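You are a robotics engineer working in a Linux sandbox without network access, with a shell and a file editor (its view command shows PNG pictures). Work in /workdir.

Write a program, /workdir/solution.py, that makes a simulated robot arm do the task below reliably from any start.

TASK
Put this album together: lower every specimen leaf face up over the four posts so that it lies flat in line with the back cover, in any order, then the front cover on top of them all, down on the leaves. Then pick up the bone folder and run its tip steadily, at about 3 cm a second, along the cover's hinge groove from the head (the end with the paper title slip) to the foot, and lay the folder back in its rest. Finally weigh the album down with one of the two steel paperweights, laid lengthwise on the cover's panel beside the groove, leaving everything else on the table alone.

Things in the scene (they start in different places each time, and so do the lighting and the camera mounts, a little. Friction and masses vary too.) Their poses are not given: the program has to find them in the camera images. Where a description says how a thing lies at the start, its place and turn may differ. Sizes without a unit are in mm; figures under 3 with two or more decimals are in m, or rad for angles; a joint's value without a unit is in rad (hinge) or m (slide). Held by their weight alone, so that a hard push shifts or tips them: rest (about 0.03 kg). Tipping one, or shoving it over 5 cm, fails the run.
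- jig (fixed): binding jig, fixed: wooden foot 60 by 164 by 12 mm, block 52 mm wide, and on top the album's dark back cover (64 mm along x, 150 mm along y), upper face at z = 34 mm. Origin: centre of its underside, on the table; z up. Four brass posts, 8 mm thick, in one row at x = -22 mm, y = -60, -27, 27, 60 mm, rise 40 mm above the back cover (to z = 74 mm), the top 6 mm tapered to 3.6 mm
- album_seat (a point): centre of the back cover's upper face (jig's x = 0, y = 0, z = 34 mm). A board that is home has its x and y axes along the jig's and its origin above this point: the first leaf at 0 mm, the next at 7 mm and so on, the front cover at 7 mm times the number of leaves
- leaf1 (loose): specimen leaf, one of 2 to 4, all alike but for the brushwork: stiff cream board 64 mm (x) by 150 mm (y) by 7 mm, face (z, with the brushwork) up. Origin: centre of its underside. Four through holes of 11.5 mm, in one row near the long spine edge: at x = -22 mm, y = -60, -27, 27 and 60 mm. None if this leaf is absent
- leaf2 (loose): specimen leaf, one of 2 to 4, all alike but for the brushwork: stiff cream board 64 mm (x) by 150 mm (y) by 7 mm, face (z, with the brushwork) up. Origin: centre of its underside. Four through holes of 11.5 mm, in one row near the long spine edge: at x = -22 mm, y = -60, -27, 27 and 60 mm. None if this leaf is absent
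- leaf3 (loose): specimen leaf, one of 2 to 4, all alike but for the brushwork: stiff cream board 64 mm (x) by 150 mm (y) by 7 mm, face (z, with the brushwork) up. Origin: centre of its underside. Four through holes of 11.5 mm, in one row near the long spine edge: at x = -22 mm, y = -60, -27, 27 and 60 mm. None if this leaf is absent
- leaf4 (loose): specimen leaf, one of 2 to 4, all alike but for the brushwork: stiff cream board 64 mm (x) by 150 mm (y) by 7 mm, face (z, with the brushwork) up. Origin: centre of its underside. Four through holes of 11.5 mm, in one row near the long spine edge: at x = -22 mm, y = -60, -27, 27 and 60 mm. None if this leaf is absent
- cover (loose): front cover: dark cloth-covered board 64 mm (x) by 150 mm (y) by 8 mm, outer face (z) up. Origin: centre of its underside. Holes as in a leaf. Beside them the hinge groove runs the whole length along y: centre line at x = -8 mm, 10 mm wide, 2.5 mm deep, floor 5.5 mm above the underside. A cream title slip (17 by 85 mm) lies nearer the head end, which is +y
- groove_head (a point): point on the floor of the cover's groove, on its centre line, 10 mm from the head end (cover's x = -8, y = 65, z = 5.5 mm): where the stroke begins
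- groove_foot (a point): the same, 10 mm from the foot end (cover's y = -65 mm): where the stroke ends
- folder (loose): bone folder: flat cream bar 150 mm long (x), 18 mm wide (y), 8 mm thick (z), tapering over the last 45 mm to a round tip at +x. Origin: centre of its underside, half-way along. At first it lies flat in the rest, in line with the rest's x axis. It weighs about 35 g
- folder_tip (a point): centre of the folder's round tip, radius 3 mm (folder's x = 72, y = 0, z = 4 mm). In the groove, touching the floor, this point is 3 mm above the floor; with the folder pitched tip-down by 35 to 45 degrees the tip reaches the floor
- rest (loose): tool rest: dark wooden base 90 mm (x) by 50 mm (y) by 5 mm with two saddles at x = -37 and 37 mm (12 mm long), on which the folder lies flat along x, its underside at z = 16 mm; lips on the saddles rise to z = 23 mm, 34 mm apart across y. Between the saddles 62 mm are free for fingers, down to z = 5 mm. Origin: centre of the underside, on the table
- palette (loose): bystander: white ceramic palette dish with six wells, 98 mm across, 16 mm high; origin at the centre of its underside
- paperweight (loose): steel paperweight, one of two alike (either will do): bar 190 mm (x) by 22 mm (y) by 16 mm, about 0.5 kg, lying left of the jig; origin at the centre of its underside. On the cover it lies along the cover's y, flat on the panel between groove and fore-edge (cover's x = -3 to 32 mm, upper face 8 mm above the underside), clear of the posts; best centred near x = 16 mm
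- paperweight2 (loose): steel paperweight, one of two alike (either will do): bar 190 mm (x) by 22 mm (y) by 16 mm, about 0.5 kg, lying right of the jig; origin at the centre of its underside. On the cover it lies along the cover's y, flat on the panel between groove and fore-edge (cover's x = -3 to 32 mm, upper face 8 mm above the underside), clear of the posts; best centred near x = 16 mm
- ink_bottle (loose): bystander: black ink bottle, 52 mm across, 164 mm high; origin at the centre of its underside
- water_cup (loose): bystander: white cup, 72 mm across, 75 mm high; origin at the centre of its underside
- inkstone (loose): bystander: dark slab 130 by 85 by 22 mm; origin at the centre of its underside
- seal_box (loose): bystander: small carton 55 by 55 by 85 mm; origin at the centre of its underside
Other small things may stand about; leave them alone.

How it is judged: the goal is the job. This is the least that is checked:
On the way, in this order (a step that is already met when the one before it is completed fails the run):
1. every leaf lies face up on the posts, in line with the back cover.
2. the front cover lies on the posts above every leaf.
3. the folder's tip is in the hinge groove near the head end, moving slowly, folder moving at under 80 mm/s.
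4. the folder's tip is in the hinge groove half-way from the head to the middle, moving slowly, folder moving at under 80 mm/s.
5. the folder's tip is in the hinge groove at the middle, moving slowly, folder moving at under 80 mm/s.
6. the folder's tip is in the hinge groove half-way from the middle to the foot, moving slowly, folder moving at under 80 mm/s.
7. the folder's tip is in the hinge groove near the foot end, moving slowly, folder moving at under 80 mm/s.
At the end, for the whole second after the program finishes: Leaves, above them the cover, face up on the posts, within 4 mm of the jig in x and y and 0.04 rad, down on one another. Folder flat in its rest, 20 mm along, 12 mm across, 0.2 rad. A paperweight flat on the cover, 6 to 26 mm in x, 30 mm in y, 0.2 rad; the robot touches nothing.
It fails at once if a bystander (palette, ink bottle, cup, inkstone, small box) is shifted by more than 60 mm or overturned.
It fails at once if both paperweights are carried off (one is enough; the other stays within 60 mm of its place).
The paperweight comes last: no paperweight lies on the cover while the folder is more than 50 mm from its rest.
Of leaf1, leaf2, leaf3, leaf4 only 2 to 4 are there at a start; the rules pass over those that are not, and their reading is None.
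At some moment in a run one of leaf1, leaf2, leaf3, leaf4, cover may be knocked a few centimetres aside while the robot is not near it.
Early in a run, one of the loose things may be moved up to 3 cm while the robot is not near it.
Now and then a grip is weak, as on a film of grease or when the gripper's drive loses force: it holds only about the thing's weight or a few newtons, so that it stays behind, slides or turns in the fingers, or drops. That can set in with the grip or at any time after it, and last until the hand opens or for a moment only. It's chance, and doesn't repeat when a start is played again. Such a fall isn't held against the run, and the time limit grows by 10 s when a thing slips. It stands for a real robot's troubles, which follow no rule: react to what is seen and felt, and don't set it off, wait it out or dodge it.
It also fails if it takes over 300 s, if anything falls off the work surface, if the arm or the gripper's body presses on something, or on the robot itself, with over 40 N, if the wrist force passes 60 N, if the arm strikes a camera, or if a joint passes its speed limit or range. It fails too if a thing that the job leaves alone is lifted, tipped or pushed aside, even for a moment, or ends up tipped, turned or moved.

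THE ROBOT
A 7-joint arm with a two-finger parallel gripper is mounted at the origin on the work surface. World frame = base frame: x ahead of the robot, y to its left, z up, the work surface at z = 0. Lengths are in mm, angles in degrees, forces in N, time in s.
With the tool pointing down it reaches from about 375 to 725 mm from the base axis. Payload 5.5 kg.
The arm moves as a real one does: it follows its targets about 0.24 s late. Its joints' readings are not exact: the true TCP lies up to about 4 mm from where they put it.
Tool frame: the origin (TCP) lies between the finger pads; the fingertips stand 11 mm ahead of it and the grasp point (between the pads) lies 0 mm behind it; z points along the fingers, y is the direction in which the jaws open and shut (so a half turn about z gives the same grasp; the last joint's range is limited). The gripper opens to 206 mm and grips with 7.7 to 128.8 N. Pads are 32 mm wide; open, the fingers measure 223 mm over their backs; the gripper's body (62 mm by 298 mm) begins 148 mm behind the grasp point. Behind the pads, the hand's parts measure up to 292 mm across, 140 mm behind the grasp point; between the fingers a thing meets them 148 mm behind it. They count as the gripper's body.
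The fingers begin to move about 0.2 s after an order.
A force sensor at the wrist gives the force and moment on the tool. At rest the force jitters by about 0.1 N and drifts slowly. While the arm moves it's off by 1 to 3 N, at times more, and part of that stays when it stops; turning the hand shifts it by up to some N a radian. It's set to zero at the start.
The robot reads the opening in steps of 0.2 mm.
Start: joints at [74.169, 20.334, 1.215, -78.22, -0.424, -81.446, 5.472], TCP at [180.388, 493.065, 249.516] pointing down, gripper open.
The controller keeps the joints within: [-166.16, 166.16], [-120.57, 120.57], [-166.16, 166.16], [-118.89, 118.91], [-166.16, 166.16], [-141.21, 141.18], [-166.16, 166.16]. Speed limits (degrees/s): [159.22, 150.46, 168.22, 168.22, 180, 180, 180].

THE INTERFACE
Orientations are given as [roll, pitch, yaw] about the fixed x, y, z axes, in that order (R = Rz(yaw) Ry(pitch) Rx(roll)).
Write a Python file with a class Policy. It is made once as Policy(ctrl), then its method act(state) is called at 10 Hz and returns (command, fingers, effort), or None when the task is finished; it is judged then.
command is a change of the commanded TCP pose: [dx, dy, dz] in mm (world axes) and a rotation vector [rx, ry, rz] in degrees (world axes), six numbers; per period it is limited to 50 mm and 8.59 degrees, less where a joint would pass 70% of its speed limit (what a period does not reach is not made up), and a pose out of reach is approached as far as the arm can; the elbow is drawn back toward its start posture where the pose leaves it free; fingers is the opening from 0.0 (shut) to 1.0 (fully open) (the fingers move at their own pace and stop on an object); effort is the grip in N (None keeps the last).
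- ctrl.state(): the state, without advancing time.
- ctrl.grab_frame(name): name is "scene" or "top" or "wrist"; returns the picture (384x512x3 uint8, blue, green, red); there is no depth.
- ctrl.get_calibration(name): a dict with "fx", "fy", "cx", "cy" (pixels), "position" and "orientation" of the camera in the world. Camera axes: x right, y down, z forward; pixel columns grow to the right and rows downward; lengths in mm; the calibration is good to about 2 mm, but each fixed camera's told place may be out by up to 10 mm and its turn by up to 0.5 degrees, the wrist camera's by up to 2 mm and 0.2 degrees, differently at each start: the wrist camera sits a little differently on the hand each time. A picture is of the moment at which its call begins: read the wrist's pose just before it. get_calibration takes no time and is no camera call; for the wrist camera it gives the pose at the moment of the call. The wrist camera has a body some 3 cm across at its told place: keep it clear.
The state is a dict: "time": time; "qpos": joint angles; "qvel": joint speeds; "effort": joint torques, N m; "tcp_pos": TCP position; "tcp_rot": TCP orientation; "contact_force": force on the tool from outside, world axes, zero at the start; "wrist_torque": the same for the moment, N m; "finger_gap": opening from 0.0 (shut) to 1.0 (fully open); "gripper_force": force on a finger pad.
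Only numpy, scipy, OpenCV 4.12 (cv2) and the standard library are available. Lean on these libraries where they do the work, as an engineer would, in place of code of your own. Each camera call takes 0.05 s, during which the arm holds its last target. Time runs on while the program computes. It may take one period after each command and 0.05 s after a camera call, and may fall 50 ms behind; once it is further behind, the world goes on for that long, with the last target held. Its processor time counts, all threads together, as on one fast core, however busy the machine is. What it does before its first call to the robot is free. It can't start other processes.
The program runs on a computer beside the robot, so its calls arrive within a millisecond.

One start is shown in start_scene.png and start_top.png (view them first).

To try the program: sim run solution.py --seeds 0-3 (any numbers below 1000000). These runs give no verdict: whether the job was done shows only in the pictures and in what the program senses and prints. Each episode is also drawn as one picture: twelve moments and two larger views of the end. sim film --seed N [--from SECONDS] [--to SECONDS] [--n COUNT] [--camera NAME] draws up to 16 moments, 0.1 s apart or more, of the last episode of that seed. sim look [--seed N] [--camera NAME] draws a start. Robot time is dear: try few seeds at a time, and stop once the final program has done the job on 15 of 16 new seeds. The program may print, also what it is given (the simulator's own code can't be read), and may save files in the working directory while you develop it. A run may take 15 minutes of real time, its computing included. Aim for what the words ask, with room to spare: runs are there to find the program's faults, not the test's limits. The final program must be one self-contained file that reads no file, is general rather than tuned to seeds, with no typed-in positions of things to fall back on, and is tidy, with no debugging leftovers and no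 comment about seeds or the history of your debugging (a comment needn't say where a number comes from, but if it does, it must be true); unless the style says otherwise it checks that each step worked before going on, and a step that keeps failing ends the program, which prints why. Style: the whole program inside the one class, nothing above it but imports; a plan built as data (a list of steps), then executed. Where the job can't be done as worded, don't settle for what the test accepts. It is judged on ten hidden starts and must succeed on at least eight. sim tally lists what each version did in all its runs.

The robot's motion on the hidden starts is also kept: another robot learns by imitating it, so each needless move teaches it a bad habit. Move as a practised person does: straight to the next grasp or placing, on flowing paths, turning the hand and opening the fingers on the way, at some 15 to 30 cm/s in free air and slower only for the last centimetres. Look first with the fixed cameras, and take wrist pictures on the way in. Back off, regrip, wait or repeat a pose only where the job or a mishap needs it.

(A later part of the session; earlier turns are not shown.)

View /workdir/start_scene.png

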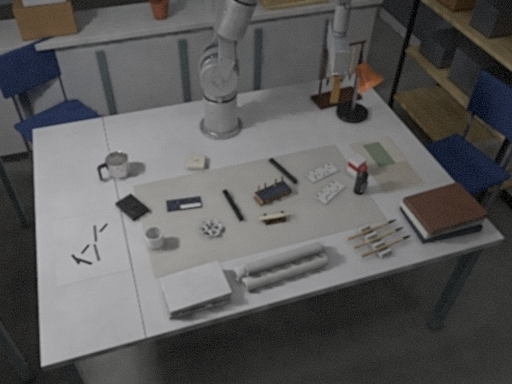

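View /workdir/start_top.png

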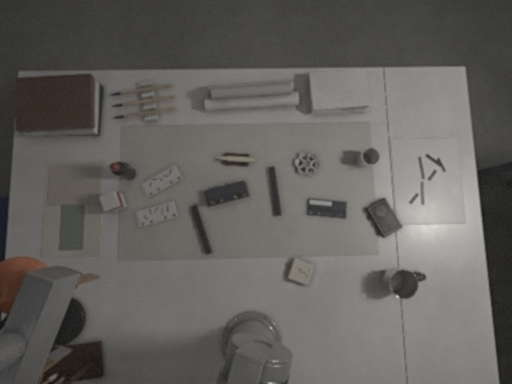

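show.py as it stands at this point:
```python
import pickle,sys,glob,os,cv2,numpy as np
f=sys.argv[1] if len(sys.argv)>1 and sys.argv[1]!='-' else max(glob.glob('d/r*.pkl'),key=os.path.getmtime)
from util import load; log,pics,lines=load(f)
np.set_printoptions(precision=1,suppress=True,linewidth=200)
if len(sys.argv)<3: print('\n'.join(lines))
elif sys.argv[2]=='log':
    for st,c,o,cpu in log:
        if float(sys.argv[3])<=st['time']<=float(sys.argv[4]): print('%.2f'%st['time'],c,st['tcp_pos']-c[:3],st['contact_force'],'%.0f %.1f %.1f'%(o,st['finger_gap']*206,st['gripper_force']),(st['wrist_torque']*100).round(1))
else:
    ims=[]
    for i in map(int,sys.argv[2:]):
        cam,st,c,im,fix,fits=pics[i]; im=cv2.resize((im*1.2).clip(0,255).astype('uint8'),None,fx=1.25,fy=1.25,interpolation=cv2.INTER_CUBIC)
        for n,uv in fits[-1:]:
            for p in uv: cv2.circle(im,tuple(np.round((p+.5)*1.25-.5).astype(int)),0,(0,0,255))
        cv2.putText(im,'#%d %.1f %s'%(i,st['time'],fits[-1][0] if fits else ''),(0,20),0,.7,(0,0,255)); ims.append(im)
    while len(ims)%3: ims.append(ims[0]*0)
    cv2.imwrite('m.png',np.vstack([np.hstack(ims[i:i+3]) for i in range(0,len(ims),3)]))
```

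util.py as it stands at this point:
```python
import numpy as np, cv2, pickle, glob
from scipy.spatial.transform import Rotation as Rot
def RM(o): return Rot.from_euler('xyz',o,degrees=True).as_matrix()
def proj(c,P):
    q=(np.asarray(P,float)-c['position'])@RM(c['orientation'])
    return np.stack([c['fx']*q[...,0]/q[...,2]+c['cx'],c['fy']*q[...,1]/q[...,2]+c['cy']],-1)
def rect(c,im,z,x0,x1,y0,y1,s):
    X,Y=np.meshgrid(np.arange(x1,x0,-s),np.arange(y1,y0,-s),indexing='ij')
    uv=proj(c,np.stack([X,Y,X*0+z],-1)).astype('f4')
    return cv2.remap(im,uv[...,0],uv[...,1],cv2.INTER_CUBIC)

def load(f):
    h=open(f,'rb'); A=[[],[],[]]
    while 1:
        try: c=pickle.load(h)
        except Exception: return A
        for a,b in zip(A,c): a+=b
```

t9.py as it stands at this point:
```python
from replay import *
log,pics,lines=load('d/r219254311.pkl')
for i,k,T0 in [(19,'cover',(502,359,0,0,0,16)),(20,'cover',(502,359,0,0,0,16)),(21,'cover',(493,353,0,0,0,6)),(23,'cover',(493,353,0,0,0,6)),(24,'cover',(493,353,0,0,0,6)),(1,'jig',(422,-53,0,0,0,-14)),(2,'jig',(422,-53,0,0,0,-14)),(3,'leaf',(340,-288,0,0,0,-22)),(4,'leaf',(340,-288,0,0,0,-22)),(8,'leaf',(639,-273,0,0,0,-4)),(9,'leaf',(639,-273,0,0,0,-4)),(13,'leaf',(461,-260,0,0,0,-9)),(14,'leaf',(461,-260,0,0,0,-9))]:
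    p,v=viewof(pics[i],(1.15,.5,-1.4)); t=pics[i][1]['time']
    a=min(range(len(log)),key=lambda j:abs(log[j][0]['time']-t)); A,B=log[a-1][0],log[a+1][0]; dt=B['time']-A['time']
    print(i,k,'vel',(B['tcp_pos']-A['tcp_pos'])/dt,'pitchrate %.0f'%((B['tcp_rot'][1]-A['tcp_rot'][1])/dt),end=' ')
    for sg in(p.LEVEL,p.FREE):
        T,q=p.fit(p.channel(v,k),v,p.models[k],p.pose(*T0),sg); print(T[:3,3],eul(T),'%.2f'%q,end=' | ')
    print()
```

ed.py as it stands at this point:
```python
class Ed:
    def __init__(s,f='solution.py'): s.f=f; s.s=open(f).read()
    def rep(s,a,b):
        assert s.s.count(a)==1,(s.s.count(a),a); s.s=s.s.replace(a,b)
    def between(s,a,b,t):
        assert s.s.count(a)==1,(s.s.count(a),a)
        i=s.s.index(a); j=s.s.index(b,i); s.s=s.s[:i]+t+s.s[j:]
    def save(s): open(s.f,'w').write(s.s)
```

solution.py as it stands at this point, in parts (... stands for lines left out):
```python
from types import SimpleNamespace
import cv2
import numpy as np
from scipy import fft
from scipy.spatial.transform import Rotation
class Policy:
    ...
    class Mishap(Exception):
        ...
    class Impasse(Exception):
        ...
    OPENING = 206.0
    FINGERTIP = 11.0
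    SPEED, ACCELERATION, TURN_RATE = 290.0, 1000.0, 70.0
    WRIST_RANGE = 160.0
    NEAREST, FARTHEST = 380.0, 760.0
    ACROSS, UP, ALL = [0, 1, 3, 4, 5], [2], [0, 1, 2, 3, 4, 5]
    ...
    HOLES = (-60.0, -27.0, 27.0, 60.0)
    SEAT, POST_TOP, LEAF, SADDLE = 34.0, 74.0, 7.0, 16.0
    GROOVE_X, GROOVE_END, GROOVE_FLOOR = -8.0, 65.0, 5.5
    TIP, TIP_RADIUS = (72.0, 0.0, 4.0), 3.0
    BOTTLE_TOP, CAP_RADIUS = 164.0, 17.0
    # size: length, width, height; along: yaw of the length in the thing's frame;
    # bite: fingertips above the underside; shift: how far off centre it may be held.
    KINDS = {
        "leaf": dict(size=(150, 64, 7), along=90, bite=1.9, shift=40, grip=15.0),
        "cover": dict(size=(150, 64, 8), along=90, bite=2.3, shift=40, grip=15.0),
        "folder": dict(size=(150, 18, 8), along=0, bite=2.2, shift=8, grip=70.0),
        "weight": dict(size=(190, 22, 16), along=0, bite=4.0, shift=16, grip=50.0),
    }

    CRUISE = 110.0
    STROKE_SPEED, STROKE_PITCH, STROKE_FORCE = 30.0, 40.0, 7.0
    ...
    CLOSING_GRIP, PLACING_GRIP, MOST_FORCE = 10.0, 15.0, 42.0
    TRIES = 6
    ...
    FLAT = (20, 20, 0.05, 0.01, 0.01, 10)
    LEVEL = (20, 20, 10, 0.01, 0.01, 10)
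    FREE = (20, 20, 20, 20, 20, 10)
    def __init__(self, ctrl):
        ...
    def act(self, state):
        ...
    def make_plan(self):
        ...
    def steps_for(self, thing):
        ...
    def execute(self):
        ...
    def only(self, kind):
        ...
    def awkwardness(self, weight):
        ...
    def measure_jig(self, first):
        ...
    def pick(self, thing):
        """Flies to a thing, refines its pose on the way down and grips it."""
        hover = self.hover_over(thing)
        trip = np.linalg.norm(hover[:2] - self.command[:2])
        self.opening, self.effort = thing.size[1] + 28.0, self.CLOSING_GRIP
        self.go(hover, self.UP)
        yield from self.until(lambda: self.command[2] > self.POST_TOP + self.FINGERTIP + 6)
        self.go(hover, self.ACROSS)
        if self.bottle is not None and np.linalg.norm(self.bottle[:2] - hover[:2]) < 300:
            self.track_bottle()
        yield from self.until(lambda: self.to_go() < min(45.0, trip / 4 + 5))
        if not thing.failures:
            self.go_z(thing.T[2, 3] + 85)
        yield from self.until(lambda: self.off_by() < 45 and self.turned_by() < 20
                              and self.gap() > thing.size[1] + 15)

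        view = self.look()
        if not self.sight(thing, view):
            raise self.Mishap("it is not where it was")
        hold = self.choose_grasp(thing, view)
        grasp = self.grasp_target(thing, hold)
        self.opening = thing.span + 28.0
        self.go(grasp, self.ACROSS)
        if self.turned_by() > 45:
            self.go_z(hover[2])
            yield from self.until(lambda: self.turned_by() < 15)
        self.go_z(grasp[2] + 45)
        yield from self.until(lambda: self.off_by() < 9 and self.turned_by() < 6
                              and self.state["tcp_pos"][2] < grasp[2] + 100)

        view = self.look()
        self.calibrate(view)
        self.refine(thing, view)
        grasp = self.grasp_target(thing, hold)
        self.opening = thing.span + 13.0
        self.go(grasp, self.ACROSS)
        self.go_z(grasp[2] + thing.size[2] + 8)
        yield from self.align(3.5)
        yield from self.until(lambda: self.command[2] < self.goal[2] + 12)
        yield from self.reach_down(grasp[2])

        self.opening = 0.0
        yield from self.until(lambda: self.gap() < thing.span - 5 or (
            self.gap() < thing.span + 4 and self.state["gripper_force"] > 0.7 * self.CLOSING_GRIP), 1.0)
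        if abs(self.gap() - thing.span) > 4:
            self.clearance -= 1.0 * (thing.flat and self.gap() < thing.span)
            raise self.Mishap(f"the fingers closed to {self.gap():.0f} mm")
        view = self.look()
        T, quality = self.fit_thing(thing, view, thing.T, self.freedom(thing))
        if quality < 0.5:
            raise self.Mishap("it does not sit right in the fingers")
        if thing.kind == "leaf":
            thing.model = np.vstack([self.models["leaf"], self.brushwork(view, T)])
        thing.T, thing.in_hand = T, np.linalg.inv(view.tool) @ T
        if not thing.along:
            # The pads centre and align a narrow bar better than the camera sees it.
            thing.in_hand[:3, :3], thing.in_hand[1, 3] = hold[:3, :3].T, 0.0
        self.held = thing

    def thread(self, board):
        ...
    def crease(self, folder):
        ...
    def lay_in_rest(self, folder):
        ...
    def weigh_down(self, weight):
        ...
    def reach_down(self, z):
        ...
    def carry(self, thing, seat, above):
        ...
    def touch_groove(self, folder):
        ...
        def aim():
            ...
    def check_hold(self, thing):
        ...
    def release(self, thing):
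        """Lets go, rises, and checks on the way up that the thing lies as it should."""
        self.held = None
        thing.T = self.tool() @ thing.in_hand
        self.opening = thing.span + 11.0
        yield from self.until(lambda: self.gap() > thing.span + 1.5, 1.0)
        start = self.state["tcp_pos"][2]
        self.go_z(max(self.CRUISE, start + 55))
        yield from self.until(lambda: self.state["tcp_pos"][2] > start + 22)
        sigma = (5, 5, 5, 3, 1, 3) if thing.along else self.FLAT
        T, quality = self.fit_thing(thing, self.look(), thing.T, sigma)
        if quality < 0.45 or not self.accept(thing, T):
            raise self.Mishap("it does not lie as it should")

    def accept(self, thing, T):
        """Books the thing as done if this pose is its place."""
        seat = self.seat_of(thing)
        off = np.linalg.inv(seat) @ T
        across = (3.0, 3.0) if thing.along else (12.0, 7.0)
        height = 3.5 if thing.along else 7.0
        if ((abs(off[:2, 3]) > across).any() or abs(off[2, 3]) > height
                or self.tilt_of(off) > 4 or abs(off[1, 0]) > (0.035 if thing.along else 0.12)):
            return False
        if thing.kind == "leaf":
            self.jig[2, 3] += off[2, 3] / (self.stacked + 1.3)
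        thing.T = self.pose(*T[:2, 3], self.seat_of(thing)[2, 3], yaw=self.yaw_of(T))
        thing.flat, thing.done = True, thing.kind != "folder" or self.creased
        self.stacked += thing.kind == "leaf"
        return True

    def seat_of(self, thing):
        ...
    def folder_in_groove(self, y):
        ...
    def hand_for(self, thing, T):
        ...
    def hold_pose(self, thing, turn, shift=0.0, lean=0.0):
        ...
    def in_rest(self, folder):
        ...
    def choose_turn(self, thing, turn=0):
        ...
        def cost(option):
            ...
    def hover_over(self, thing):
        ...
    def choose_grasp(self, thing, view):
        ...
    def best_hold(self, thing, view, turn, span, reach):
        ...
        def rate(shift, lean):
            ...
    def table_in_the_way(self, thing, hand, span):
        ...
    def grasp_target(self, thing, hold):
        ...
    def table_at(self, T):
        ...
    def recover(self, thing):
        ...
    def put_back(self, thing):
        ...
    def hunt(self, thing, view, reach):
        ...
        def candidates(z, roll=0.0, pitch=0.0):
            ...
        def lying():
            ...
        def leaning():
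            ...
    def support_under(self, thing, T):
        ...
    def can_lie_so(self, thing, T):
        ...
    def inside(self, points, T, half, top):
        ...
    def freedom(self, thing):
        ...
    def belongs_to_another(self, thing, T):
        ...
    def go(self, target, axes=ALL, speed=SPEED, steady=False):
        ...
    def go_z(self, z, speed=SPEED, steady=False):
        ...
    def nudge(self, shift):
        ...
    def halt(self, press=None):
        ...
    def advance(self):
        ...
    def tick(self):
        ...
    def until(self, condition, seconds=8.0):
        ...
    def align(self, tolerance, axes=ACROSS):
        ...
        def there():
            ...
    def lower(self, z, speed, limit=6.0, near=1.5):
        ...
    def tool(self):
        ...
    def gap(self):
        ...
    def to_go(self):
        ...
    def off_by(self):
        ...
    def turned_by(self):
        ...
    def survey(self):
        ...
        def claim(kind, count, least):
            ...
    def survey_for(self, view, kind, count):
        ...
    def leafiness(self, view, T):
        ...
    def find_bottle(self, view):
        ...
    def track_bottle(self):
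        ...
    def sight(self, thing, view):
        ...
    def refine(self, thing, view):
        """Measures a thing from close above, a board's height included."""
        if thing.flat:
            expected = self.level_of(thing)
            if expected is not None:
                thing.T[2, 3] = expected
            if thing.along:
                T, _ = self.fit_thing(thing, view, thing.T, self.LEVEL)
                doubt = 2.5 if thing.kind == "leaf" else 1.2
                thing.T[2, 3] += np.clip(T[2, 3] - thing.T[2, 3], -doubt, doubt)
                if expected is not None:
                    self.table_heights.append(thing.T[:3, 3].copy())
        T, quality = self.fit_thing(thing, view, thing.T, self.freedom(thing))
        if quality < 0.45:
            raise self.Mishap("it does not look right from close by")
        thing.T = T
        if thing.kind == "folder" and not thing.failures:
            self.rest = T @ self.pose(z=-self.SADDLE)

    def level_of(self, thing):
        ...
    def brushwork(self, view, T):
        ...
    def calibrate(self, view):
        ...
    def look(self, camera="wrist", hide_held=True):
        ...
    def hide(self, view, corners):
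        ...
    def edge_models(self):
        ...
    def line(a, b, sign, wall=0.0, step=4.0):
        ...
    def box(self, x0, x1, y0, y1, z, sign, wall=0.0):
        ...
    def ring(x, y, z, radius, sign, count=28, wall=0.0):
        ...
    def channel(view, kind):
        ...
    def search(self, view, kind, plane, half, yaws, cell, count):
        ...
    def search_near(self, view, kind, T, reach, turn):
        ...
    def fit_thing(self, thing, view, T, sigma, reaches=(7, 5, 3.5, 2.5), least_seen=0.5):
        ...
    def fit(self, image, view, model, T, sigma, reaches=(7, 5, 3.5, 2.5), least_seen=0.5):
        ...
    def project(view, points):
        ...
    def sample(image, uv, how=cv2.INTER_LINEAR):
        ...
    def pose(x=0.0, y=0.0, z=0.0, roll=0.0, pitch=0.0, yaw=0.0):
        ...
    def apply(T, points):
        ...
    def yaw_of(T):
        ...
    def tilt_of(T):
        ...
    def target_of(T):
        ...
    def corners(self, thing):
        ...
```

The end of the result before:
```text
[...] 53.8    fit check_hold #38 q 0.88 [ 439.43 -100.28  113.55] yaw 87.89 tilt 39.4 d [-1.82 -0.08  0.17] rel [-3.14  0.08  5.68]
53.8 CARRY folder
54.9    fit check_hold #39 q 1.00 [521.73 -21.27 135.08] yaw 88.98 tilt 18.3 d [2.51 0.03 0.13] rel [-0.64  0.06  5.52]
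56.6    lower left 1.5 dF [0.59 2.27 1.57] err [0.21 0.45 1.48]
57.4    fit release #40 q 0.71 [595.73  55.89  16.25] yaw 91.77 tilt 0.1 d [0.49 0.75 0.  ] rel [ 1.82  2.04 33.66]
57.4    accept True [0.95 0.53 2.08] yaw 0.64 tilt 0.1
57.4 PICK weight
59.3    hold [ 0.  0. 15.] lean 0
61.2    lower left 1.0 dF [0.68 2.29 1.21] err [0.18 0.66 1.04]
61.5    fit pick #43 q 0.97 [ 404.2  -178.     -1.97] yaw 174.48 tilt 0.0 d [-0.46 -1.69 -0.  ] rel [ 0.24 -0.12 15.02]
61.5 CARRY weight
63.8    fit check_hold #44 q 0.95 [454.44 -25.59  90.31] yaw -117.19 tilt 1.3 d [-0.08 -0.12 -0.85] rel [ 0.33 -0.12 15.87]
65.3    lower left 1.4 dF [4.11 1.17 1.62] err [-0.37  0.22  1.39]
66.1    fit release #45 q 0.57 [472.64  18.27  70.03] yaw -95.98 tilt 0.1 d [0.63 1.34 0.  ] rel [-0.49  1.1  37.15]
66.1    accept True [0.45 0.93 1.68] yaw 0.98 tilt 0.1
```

```bash
cd /workdir && python3 show.py d/r14460.pkl log 23.4 24.5; echo; python3 show.py d/r14460.pkl log 26.3 27.3; echo;  python3 show.py d/r14460.pkl log 29.3 30.6; sim tally | tail -4; sim film --seed 100 --from 36.5 --to 39.5 --n 16 --camera wrist
```

```text
23.43 [416.6 272.5  12.1 180.    0.   97.2] [-0.   0.2  2.4] [-0.2 -0.2  0.1] 77 77.0 0.0 [-0.   0.5  1.9]
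23.53 [416.6 272.5  12.4 180.    0.   97.2] [-0.1  0.2  0.8] [-0.7 -0.4 -0.2] 0 77.0 0.0 [ 1.8 -1.7  0.9]
23.63 [416.6 272.5  12.4 180.    0.   97.2] [-0.3 -0.   0.3] [-0.  -0.2 -0.2] 0 77.0 0.0 [ 1.2 -0.7  1.9]
23.73 [416.6 272.5  12.4 180.    0.   97.2] [-0.6 -0.3  0.1] [-0.1 -0.2  0.4] 0 77.0 0.0 [-0.1  0.5  1.2]
23.83 [416.6 272.5  17.1 180.    0.   97.2] [-1.  -0.6 -4.8] [-0.2  0.4  4.6] 0 64.0 9.8 [ 25.1 -18.8   2.7]
23.98 [416.6 272.5  30.4 180.    0.   97.2] [ -1.2  -0.8 -18. ] [0.3 0.8 3.4] 0 64.0 10.0 [ 20.7 -25.    1.6]
24.08 [416.6 272.5  49.5 180.    0.   97.2] [ -0.8  -0.4 -36.7] [-1.  -0.4 -0.8] 0 64.1 4.4 [-0.6  2.   1.2]
24.18 [416.6 272.5  70.7 180.    0.   97.2] [ -1.7  -1.1 -55. ] [-0.8  0.1 -1.9] 0 64.0 4.1 [-0.2 -5.3  0.8]
24.28 [416.6 272.5  90.4 180.    0.   97.2] [ -2.2  -1.5 -63.5] [-1.1 -0.9 -0.3] 92 20.3 0.0 [-2.4  2.2  0.4]
24.38 [416.6 272.5 104.7 180.    0.   97.2] [ -0.7  -0.4 -60.3] [-0.7 -0.5 -1.6] 92 2.4 0.0 [ 0.8 -1.6  2.2]
24.48 [416.3 272.6 110.  180.    0.   97.2] [  0.7   0.5 -46. ] [-0.5  0.1 -0.4] 92 0.5 0.0 [0.9 0.  0.9]

26.33 [413.7 271.7  12.1 180.    0.   97.3] [0.1 0.3 1.3] [-0.5 -0.4 -0.6] 77 77.0 0.0 [-1.1  0.7 -0.1]
26.43 [413.7 271.7  12.4 180.    0.   97.3] [0.2 0.4 0.6] [-0.5 -0.1  0.1] 0 77.0 0.0 [ 0.4 -1.   0.7]
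26.53 [413.7 271.7  12.4 180.    0.   97.3] [0.1 0.3 0.4] [-0.3 -0.1  0.1] 0 77.0 0.0 [ 0.8 -0.3 -0.5]
26.63 [413.7 271.7  12.4 180.    0.   97.3] [-0.   0.2  0.3] [-0.5 -0.2  0.1] 0 77.0 0.0 [0.1 1.  0.8]
26.73 [413.7 271.7  17.2 180.    0.   97.3] [-0.2  0.1 -4.5] [0.2 0.5 1.8] 0 64.0 9.8 [ 19.1 -14.2   1.1]
26.88 [413.7 271.7  30.4 180.    0.   97.3] [ -0.3  -0.1 -17.8] [0.2 0.5 3.6] 0 64.0 10.0 [ 25.1 -24.1   0.3]
26.98 [413.7 271.7  49.6 180.    0.   97.3] [ -0.4  -0.2 -36.9] [-0.1 -0.1 -0.8] 0 64.0 10.0 [ 2.9 -5.4  1. ]
27.08 [413.7 271.7  70.8 180.    0.   97.3] [ -2.6  -1.9 -55.6] [ 0.   0.5 -2.4] 0 63.8 9.9 [-3.   2.8  1.2]
27.18 [413.7 271.7  90.5 180.    0.   97.3] [ -3.2  -1.9 -63.9] [-1.8  0.4 -1.8] 92 22.0 0.0 [-2.4  2.   1.5]
27.28 [413.7 271.7 104.8 180.    0.   97.3] [ -1.7   0.1 -60.4] [ 1.6  0.7 -1.9] 92 2.6 0.0 [ 2.5 -3.2  1.1]

29.33 [409.8 269.2  12.2 180.    0.   97.4] [0.3 0.4 0.6] [-0.6 -0.3  0.1] 0 77.0 0.0 [ 1.  -1.5  3.1]
29.43 [409.8 269.2  12.2 180.    0.   97.4] [0.3 0.5 0.5] [-0.7 -0.3  0.1] 0 77.0 0.0 [ 0.2 -1.3  1.8]
29.53 [409.8 269.2  12.2 180.    0.   97.4] [0.2 0.4 0.4] [-0.6 -0.3  0.4] 0 77.0 0.0 [0.5 0.5 1.6]
29.63 [409.8 269.2  16.9 180.    0.   97.4] [ 0.2  0.3 -4.4] [-0.6  0.3  0.7] 0 64.0 9.8 [ 9.5 -7.1  2.6]
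29.78 [409.8 269.2  30.2 180.    0.   97.4] [  0.1   0.2 -17.7] [-0.3  0.5  2. ] 0 64.0 10.0 [ 16.9 -13.5   2.6]
29.88 [409.8 269.2  49.5 180.    0.   97.4] [  0.1   0.2 -36.9] [ 0.1  0.  -1. ] 0 64.0 10.0 [ 5.4 -7.1  0.9]
29.98 [409.8 269.2  70.8 180.    0.   97.4] [ -3.1  -2.2 -56.1] [-1.7 -0.3 -4.2] 0 64.0 10.0 [-4.5  3.7  1.6]
30.08 [410.4 267.   90.1 180.    0.   97.4] [ -5.1  -0.3 -64.2] [ 0.4 -0.8 -1.3] 0 64.0 15.0 [-5.4  4.   2. ]
30.18 [412.2 260.5 103.4 180.   -0.   97.3] [ -5.2   8.7 -59.6] [-0.4  1.4  0.1] 0 64.0 15.0 [ 1.8 -5.1  1.2]
30.28 [415.  249.9 108.2 180.   -0.   97.2] [ -7.1  20.6 -44.8] [-0.7 -1.1 -0.6] 0 64.0 15.0 [ 1.9 -0.2  2.4]
30.38 [419.  235.3 108.2 180.   -0.   97. ] [-10.2  34.9 -26.7] [-1.1  0.4  0.2] 0 64.0 15.0 [7.1 3.1 1.2]
30.48 [423.9 217.2 108.2 180.   -0.   96.7] [-13.6  49.4 -13. ] [-1.8  0.9  0.1] 0 64.0 15.0 [18.3  5.2  2.3]
30.58 [429.6 196.  108.2 180.   -0.   96.5] [-15.9  60.   -5.3] [ 0.5  1.  -1. ] 0 64.0 15.0 [ 4.2 14.4  1.2]
version 11, dev.py: 4 runs, on seeds 31-32,34-35; peak wrist force 95 N, highest fall 67 mm, largest shift of a thing to be left alone 0 mm
version 12, dev.py: 4 runs, on seeds 34-37; peak wrist force 34 N, highest fall 74 mm, largest shift of a thing to be left alone 0 mm
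version 13, solution.py as it stands: 4 runs, on seeds 100-103; peak wrist force 31 N, highest fall 1 mm, largest shift of a thing to be left alone 0 mm
version 14, dev.py: 2 runs, on seeds 101-102; peak wrist force 22 N, highest fall 0 mm, largest shift of a thing to be left alone 0 mm
picture: /workdir/pics/part_4_100.png
```

View /workdir/pics/part_4_100.png

```bash
cd /workdir && cat > t9.py <<'E'
from util import *
import os,re
for f in sorted(glob.glob('d/r*.pkl'),key=os.path.getmtime)[::-1][:18]:
    log,pics,lines=load(f); out=[]
    for k,l in enumerate(lines):
        if 'CARRY' in l and 'fit pick' in lines[k-1]:
            kind=l.split()[-1]
            if kind not in('leaf','cover'): continue
            t=float(l.split()[0]); rel=float(re.search(r'rel \[(.*)\]',lines[k-1])[1].split()[2])
            nxt=[x for x in lines[k+1:] if 'check_hold' in x or 'RECOVER' in x][:1]
            S=[s for s,c,o,_ in log if t-.06<=s['time']<t+.6]
            d='SLIP' if nxt and 'RECOVER' in nxt[0] and float(nxt[0].split()[0])<t+.8 else (re.search(r' d \[(.*?)\]',nxt[0])[1].split()[2] if nxt and 'check' in nxt[0] else '-')
            out.append('%s %.1f Fz%.1f %s'%(kind[0],rel,max(s['contact_force'][2] for s in S[:2]),d))
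    print(f,' | '.join(out))
E
python3 t9.py; python3 show.py d/r14460.pkl 19 20 23
```

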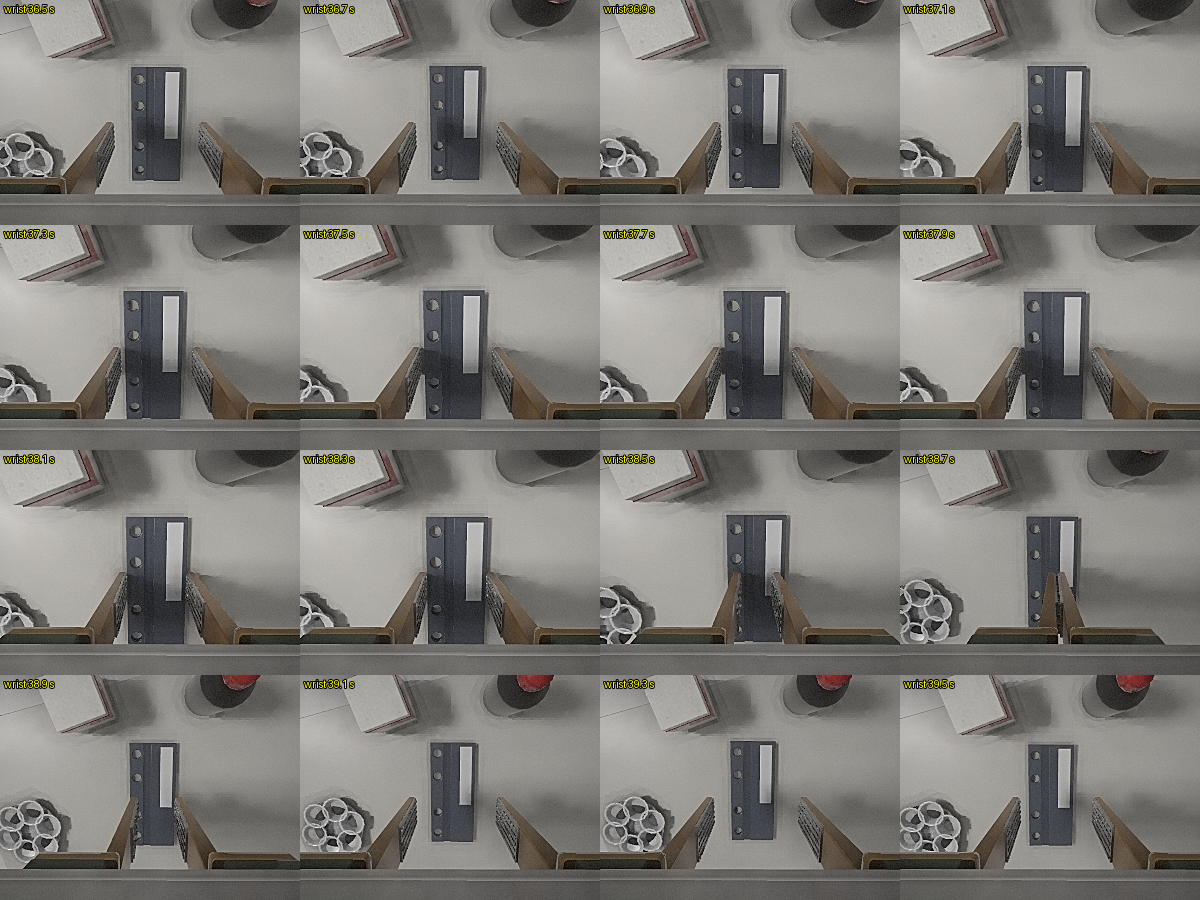

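```text
d/r12811.pkl l 13.1 Fz17.2 0.05 | l 13.7 Fz2.4 -0.26 | l 13.5 Fz1.5 0.11 | l 12.8 Fz-0.7 -0.4 | c 13.8 Fz13.6 -0.26
d/r14460.pkl l 13.2 Fz19.6 1.51 | l 13.2 Fz13.0 -0.45 | c 13.5 Fz4.6 SLIP | c 13.8 Fz3.6 SLIP | c 14.0 Fz2.0 -0.33
d/r8757.pkl l 12.1 Fz20.6 - | l 10.3 Fz-0.6 0.51 | l 10.8 Fz11.2 0.44 | l 13.0 Fz3.9 -0.01 | c 13.2 Fz20.5 -0.58
d/r28470.pkl l 12.1 Fz20.6 0.73 | l 11.0 Fz-0.3 0.77 | l 11.6 Fz17.7 0.5 | l 13.8 Fz3.0 0.08 | l 13.3 Fz4.9 0.12 | c 12.5 Fz19.4 -0.54 | c 14.1 Fz1.2 -0.78
d/r31177.pkl l 11.6 Fz5.3 - | l 13.3 Fz7.4 -0.01 | l 13.7 Fz0.6 -0.42 | l 12.9 Fz3.4 -0.23 | c 13.6 Fz5.8 - | c 14.0 Fz2.0 -0.49
d/r13382.pkl l 13.3 Fz11.0 0.62
d/r27531.pkl l 13.7 Fz0.4 - | l 13.6 Fz-0.2 1.11 | l 13.8 Fz1.4 -0.33 | l 13.7 Fz2.2 0.03 | c 14.2 Fz-0.4 1.61 | c 14.0 Fz1.5 -0.41
d/r15172.pkl l 13.2 Fz11.8 -0.02 | l 18.9 Fz4.7 -1.27 | c 14.1 Fz0.3 -0.21
d/r32414.pkl l 11.2 Fz10.8 -0.36 | l 12.4 Fz5.9 -0.17 | l 12.2 Fz16.0 0.43 | l 13.0 Fz3.9 0.57 | l 12.4 Fz4.4 -0.39 | c 13.0 Fz7.6 -0.47 | c 12.1 Fz1.0 -0.1
d/r12597.pkl l 12.9 Fz19.9 0.49
d/r7997.pkl l 12.6 Fz20.9 -0.04 | l 13.2 Fz1.5 -0.58 | l 12.8 Fz2.3 -0.74 | c 12.8 Fz5.3 -0.34
d/r33341.pkl l 13.1 Fz0.4 0.44 | l 25.3 Fz3.9 SLIP | l 19.0 Fz2.8 -0.11 | c 13.0 Fz18.8 -0.4
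d/r21755.pkl l 12.4 Fz4.8 -0.39 | l 13.1 Fz0.6 -1.32 | c 13.4 Fz0.5 -0.49
d/r34100.pkl l 12.7 Fz4.5 0.57 | l 12.4 Fz17.9 -0.37 | l 12.8 Fz5.2 -1.34 | c 12.4 Fz5.9 0.09
d/r23789.pkl l 12.7 Fz15.1 0.38 | l 13.0 Fz6.8 -0.69 | l 12.0 Fz5.6 0.13 | l 12.5 Fz4.1 -1.65 | c 13.1 Fz3.0 -0.28
d/r3447.pkl l 12.6 Fz16.7 0.55 | l 12.3 Fz6.1 -0.64 | l 12.4 Fz8.1 0.32 | l 12.4 Fz6.1 -0.74 | c 13.2 Fz6.2 -1.21
d/r219737941.pkl l 12.5 Fz22.7 -0.79 | l 12.0 Fz5.4 -0.29 | l 13.1 Fz2.7 -0.2 | c 12.3 Fz33.0 0.02
d/r219737940.pkl
```

```bash
cd /workdir && cat > e7.py <<'E'
from ed import Ed
e=Ed()
e.rep('along=90, bite=2.3,','along=90, bite=1.8,')
e.rep('''        if quality < 0.45 or not self.accept(thing, T):
            raise self.Mishap("it does not lie as it should")
''','''        if quality < 0.45:
            raise self.Mishap("it is not to be seen in its place")
        if not self.accept(thing, T):
            off = np.linalg.inv(self.seat_of(thing)) @ T
            raise self.Mishap(f"it lies {off[:3, 3].round(1)} mm off, tilted {self.tilt_of(off):.0f} degrees")
''')
e.between('''        across = (3.0, 3.0) if''','''        if thing.kind == "leaf":
            self.jig''','''        # A board that has come down flat has its holes over the posts, and they align it.
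        limits = (4.0, 4.0, 5.0) if thing.along else (12.0, 7.0, 7.0)
        if ((abs(off[:3, 3]) > limits).any() or self.tilt_of(off) > 5
                or abs(off[1, 0]) > (0.04 if thing.along else 0.12)):
            return False
''')
e.save()
E
python3 e7.py; sed -n 395,430p solution.py; sed -n 535,660p solution.py
```

```text
        yield from self.until(lambda: self.state["tcp_pos"][2] > start + 22)
        sigma = (5, 5, 5, 3, 1, 3) if thing.along else self.FLAT
        T, quality = self.fit_thing(thing, self.look(), thing.T, sigma)
        if quality < 0.45:
            raise self.Mishap("it is not to be seen in its place")
        if not self.accept(thing, T):
            off = np.linalg.inv(self.seat_of(thing)) @ T
            raise self.Mishap(f"it lies {off[:3, 3].round(1)} mm off, tilted {self.tilt_of(off):.0f} degrees")

    def accept(self, thing, T):
        """Books the thing as done if this pose is its place."""
        seat = self.seat_of(thing)
        off = np.linalg.inv(seat) @ T
        # A board that has come down flat has its holes over the posts, and they align it.
        limits = (4.0, 4.0, 5.0) if thing.along else (12.0, 7.0, 7.0)
        if ((abs(off[:3, 3]) > limits).any() or self.tilt_of(off) > 5
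                or abs(off[1, 0]) > (0.04 if thing.along else 0.12)):
            return False
        if thing.kind == "leaf":
            self.jig[2, 3] += off[2, 3] / (self.stacked + 1.3)
        thing.T = self.pose(*T[:2, 3], self.seat_of(thing)[2, 3], yaw=self.yaw_of(T))
        thing.flat, thing.done = True, thing.kind != "folder" or self.creased
        self.stacked += thing.kind == "leaf"
        return True

    def seat_of(self, thing):
        """Where a thing belongs."""
        if thing.kind == "folder":
            return self.rest @ self.pose(z=self.SADDLE)
        if thing.kind == "weight":
            cover = self.only("cover")
            seats = [cover.T @ self.pose(16, 0, cover.size[2], yaw=yaw) for yaw in (90, -90)]
            return max(seats, key=lambda T: T[:2, 0] @ thing.T[:2, 0])
        return self.jig @ self.pose(z=self.SEAT + self.LEAF * self.stacked)

    def folder_in_groove(self, y):

    # -------------------------------------------------------------- recovery

    def recover(self, thing):
        """Frees the hand and finds out where the thing now lies."""
        if thing.stayed:
            thing.stayed = False
            return
        self.halt()
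        if self.held is not None:
            yield from self.put_back(thing)
        self.effort = self.CLOSING_GRIP
        # Empty fingers open higher up: they could jam on what lies just under them.
        if self.gap() > 10 and self.state["gripper_force"] > 2:
            self.opening = max(self.gap(), thing.span + 11.0)
            yield from self.until(lambda: self.gap() > self.opening - 3, 1.0)
        for height in (150.0, 270.0):
            spot = self.goal.copy()
            spot[:5] = *thing.T[:2, 3], height, 180, 0
            self.go(spot, self.UP)
            yield from self.until(lambda: self.command[2] > 120)
            self.opening = 180.0
            self.go(spot, self.ACROSS)
            yield from self.align(3.0, self.ALL)
            yield from self.until(lambda: self.gap() > self.opening - 3, 1.5)
            if self.hunt(thing, self.look(), height):
                self.accept(thing, thing.T)
                return
        if not thing.surveyed_again:
            thing.surveyed_again = True
            self.go(self.home)
            yield from self.align(6.0, self.ALL)
            for T in self.survey_for(self.look("top"), thing.kind, 3):
                T[:3, 3] += self.top_fix
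                if not self.belongs_to_another(thing, T):
                    T[2, 3] = self.support_under(thing, T)
                    thing.T, thing.flat = T, True
                    return
        raise self.Impasse(f"the {thing.kind} is not to be seen the right way up")

    def put_back(self, thing):
        """Sets a badly held thing down where it was picked up."""
        spot = self.hand_for(thing, thing.T)
        self.effort = self.PLACING_GRIP
        try:
            self.go_z(self.POST_TOP + 85)
            yield from self.until(lambda: self.command[2] > self.POST_TOP + 75)
            self.go(spot, self.ACROSS)
            yield from self.align(6.0)
            self.go_z(spot[2] + 70)
            yield from self.until(lambda: not self.moves)
            yield from self.lower(spot[2] + 2, 55.0, 14.0)
        except self.Mishap:
            self.halt()
        self.held = None

    def hunt(self, thing, view, reach):
        """Searches a wrist picture for a thing that may lie flat or lean on something."""
        cover = self.only("cover")
        if thing.kind == "folder":
            self.hide(view, self.apply(cover.T, [(x, y, 8) for x in (8, 31) for y in (-19, 73)]))

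        def candidates(z, roll=0.0, pitch=0.0):
            plane = self.pose(*view.tool[:2, 3], z, roll, pitch)
            return [T for _, T in self.search(view, thing.kind, plane, (reach, reach), range(0, 360, 5), 3.0, 3)]

        def lying():
            sigma = self.FREE if thing.along else self.FLAT
            yield self.pose(*thing.T[:2, 3], self.support_under(thing, thing.T), yaw=self.yaw_of(thing.T)), sigma
            for level in {self.table_at(view.tool), self.support_under(thing, self.rest),
                          self.support_under(thing, self.jig)}:
                for T in candidates(level):
                    if abs(self.support_under(thing, T) - level) < 4:
                        for flip in (0, 180):
                            yield T @ self.pose(yaw=flip), sigma

        def leaning():
            if thing.along:
                tilts = [(a * np.cos(b), a * np.sin(b)) for a in (16, 32) for b in np.arange(8) * np.pi / 4]
                for plane in [(z,) for z in (20, 45, 70)] + [(z, *t) for z in (15, 50) for t in tilts]:
                    yield from ((T, self.FREE) for T in candidates(*plane))
                return
            # A bar's height and slope look alike, so one end is taken to be on the table.
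            for T in candidates(15.0) + candidates(45.0):
                for pitch in np.r_[-48:49:4]:
                    z = self.table_at(T) + thing.size[0] / 2 * abs(np.sin(np.radians(pitch)))
                    ray = T[:3, 3] - view.T[:3, 3]
                    place = T[:3, 3] + ray * (z - T[2, 3]) / ray[2]
                    for shift, flip in ((-12, 0), (12, 0), (-12, 180), (12, 180)):
                        start = self.pose(*place, yaw=self.yaw_of(T) + flip) @ self.pose(shift, pitch=pitch)
                        yield start, self.FLAT

        best, score = None, 0.0
        for guesses, least in ((lying, 0.6), (leaning, 0.7)):
            for guess, sigma in guesses():
                T, quality = self.fit_thing(thing, view, guess, sigma, (12, 8, 5, 3, 2.5), 0.8)
                if quality > max(score, least) and self.can_lie_so(thing, T):
                    best, score = T, quality
            if score > 0.8:
                break
        if best is not None:
            thing.flat = self.tilt_of(best) < 3
            thing.T = self.pose(*best[:3, 3], yaw=self.yaw_of(best)) if thing.flat else best
        return best is not None

    def support_under(self, thing, T):
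        """The height of the album, the saddles or the table under a pose."""
        cover = self.only("cover")
        if (abs(self.apply(np.linalg.inv(self.jig), T[:3, 3])[:2]) < (32, 75)).all():
            return self.seat_of(cover)[2, 3] + cover.done * cover.size[2]
        on_rest = (abs(self.apply(np.linalg.inv(self.rest), T[:3, 3])[:2]) < (37, 15)).all()
        return self.table_at(T) + on_rest * self.SADDLE

    def can_lie_so(self, thing, T):
        """Whether a pose neither floats, nor cuts the table or the album, nor is another thing's."""
        outline = self.apply(T, self.models[thing.kind][:, :3] * [1, 1, 0])
        lowest = outline[:, 2].min() - self.table_at(T)
        at_jig = np.linalg.norm(T[:2, 3] - self.jig[:2, 3]) < 110
        in_album = self.inside(outline, self.jig, (28, 71), self.support_under(thing, self.jig) - 6)
        return (-7 < lowest < (self.POST_TOP + 6 if at_jig else 28)
                and not in_album and not self.belongs_to_another(thing, T))

    def inside(self, points, T, half, top):
        """How many points are within a footprint about a pose and below a height."""
        local = self.apply(np.linalg.inv(T), points)
        return ((abs(local[:, :2]) < half).all(1) & (points[:, 2] < top)).sum()
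```

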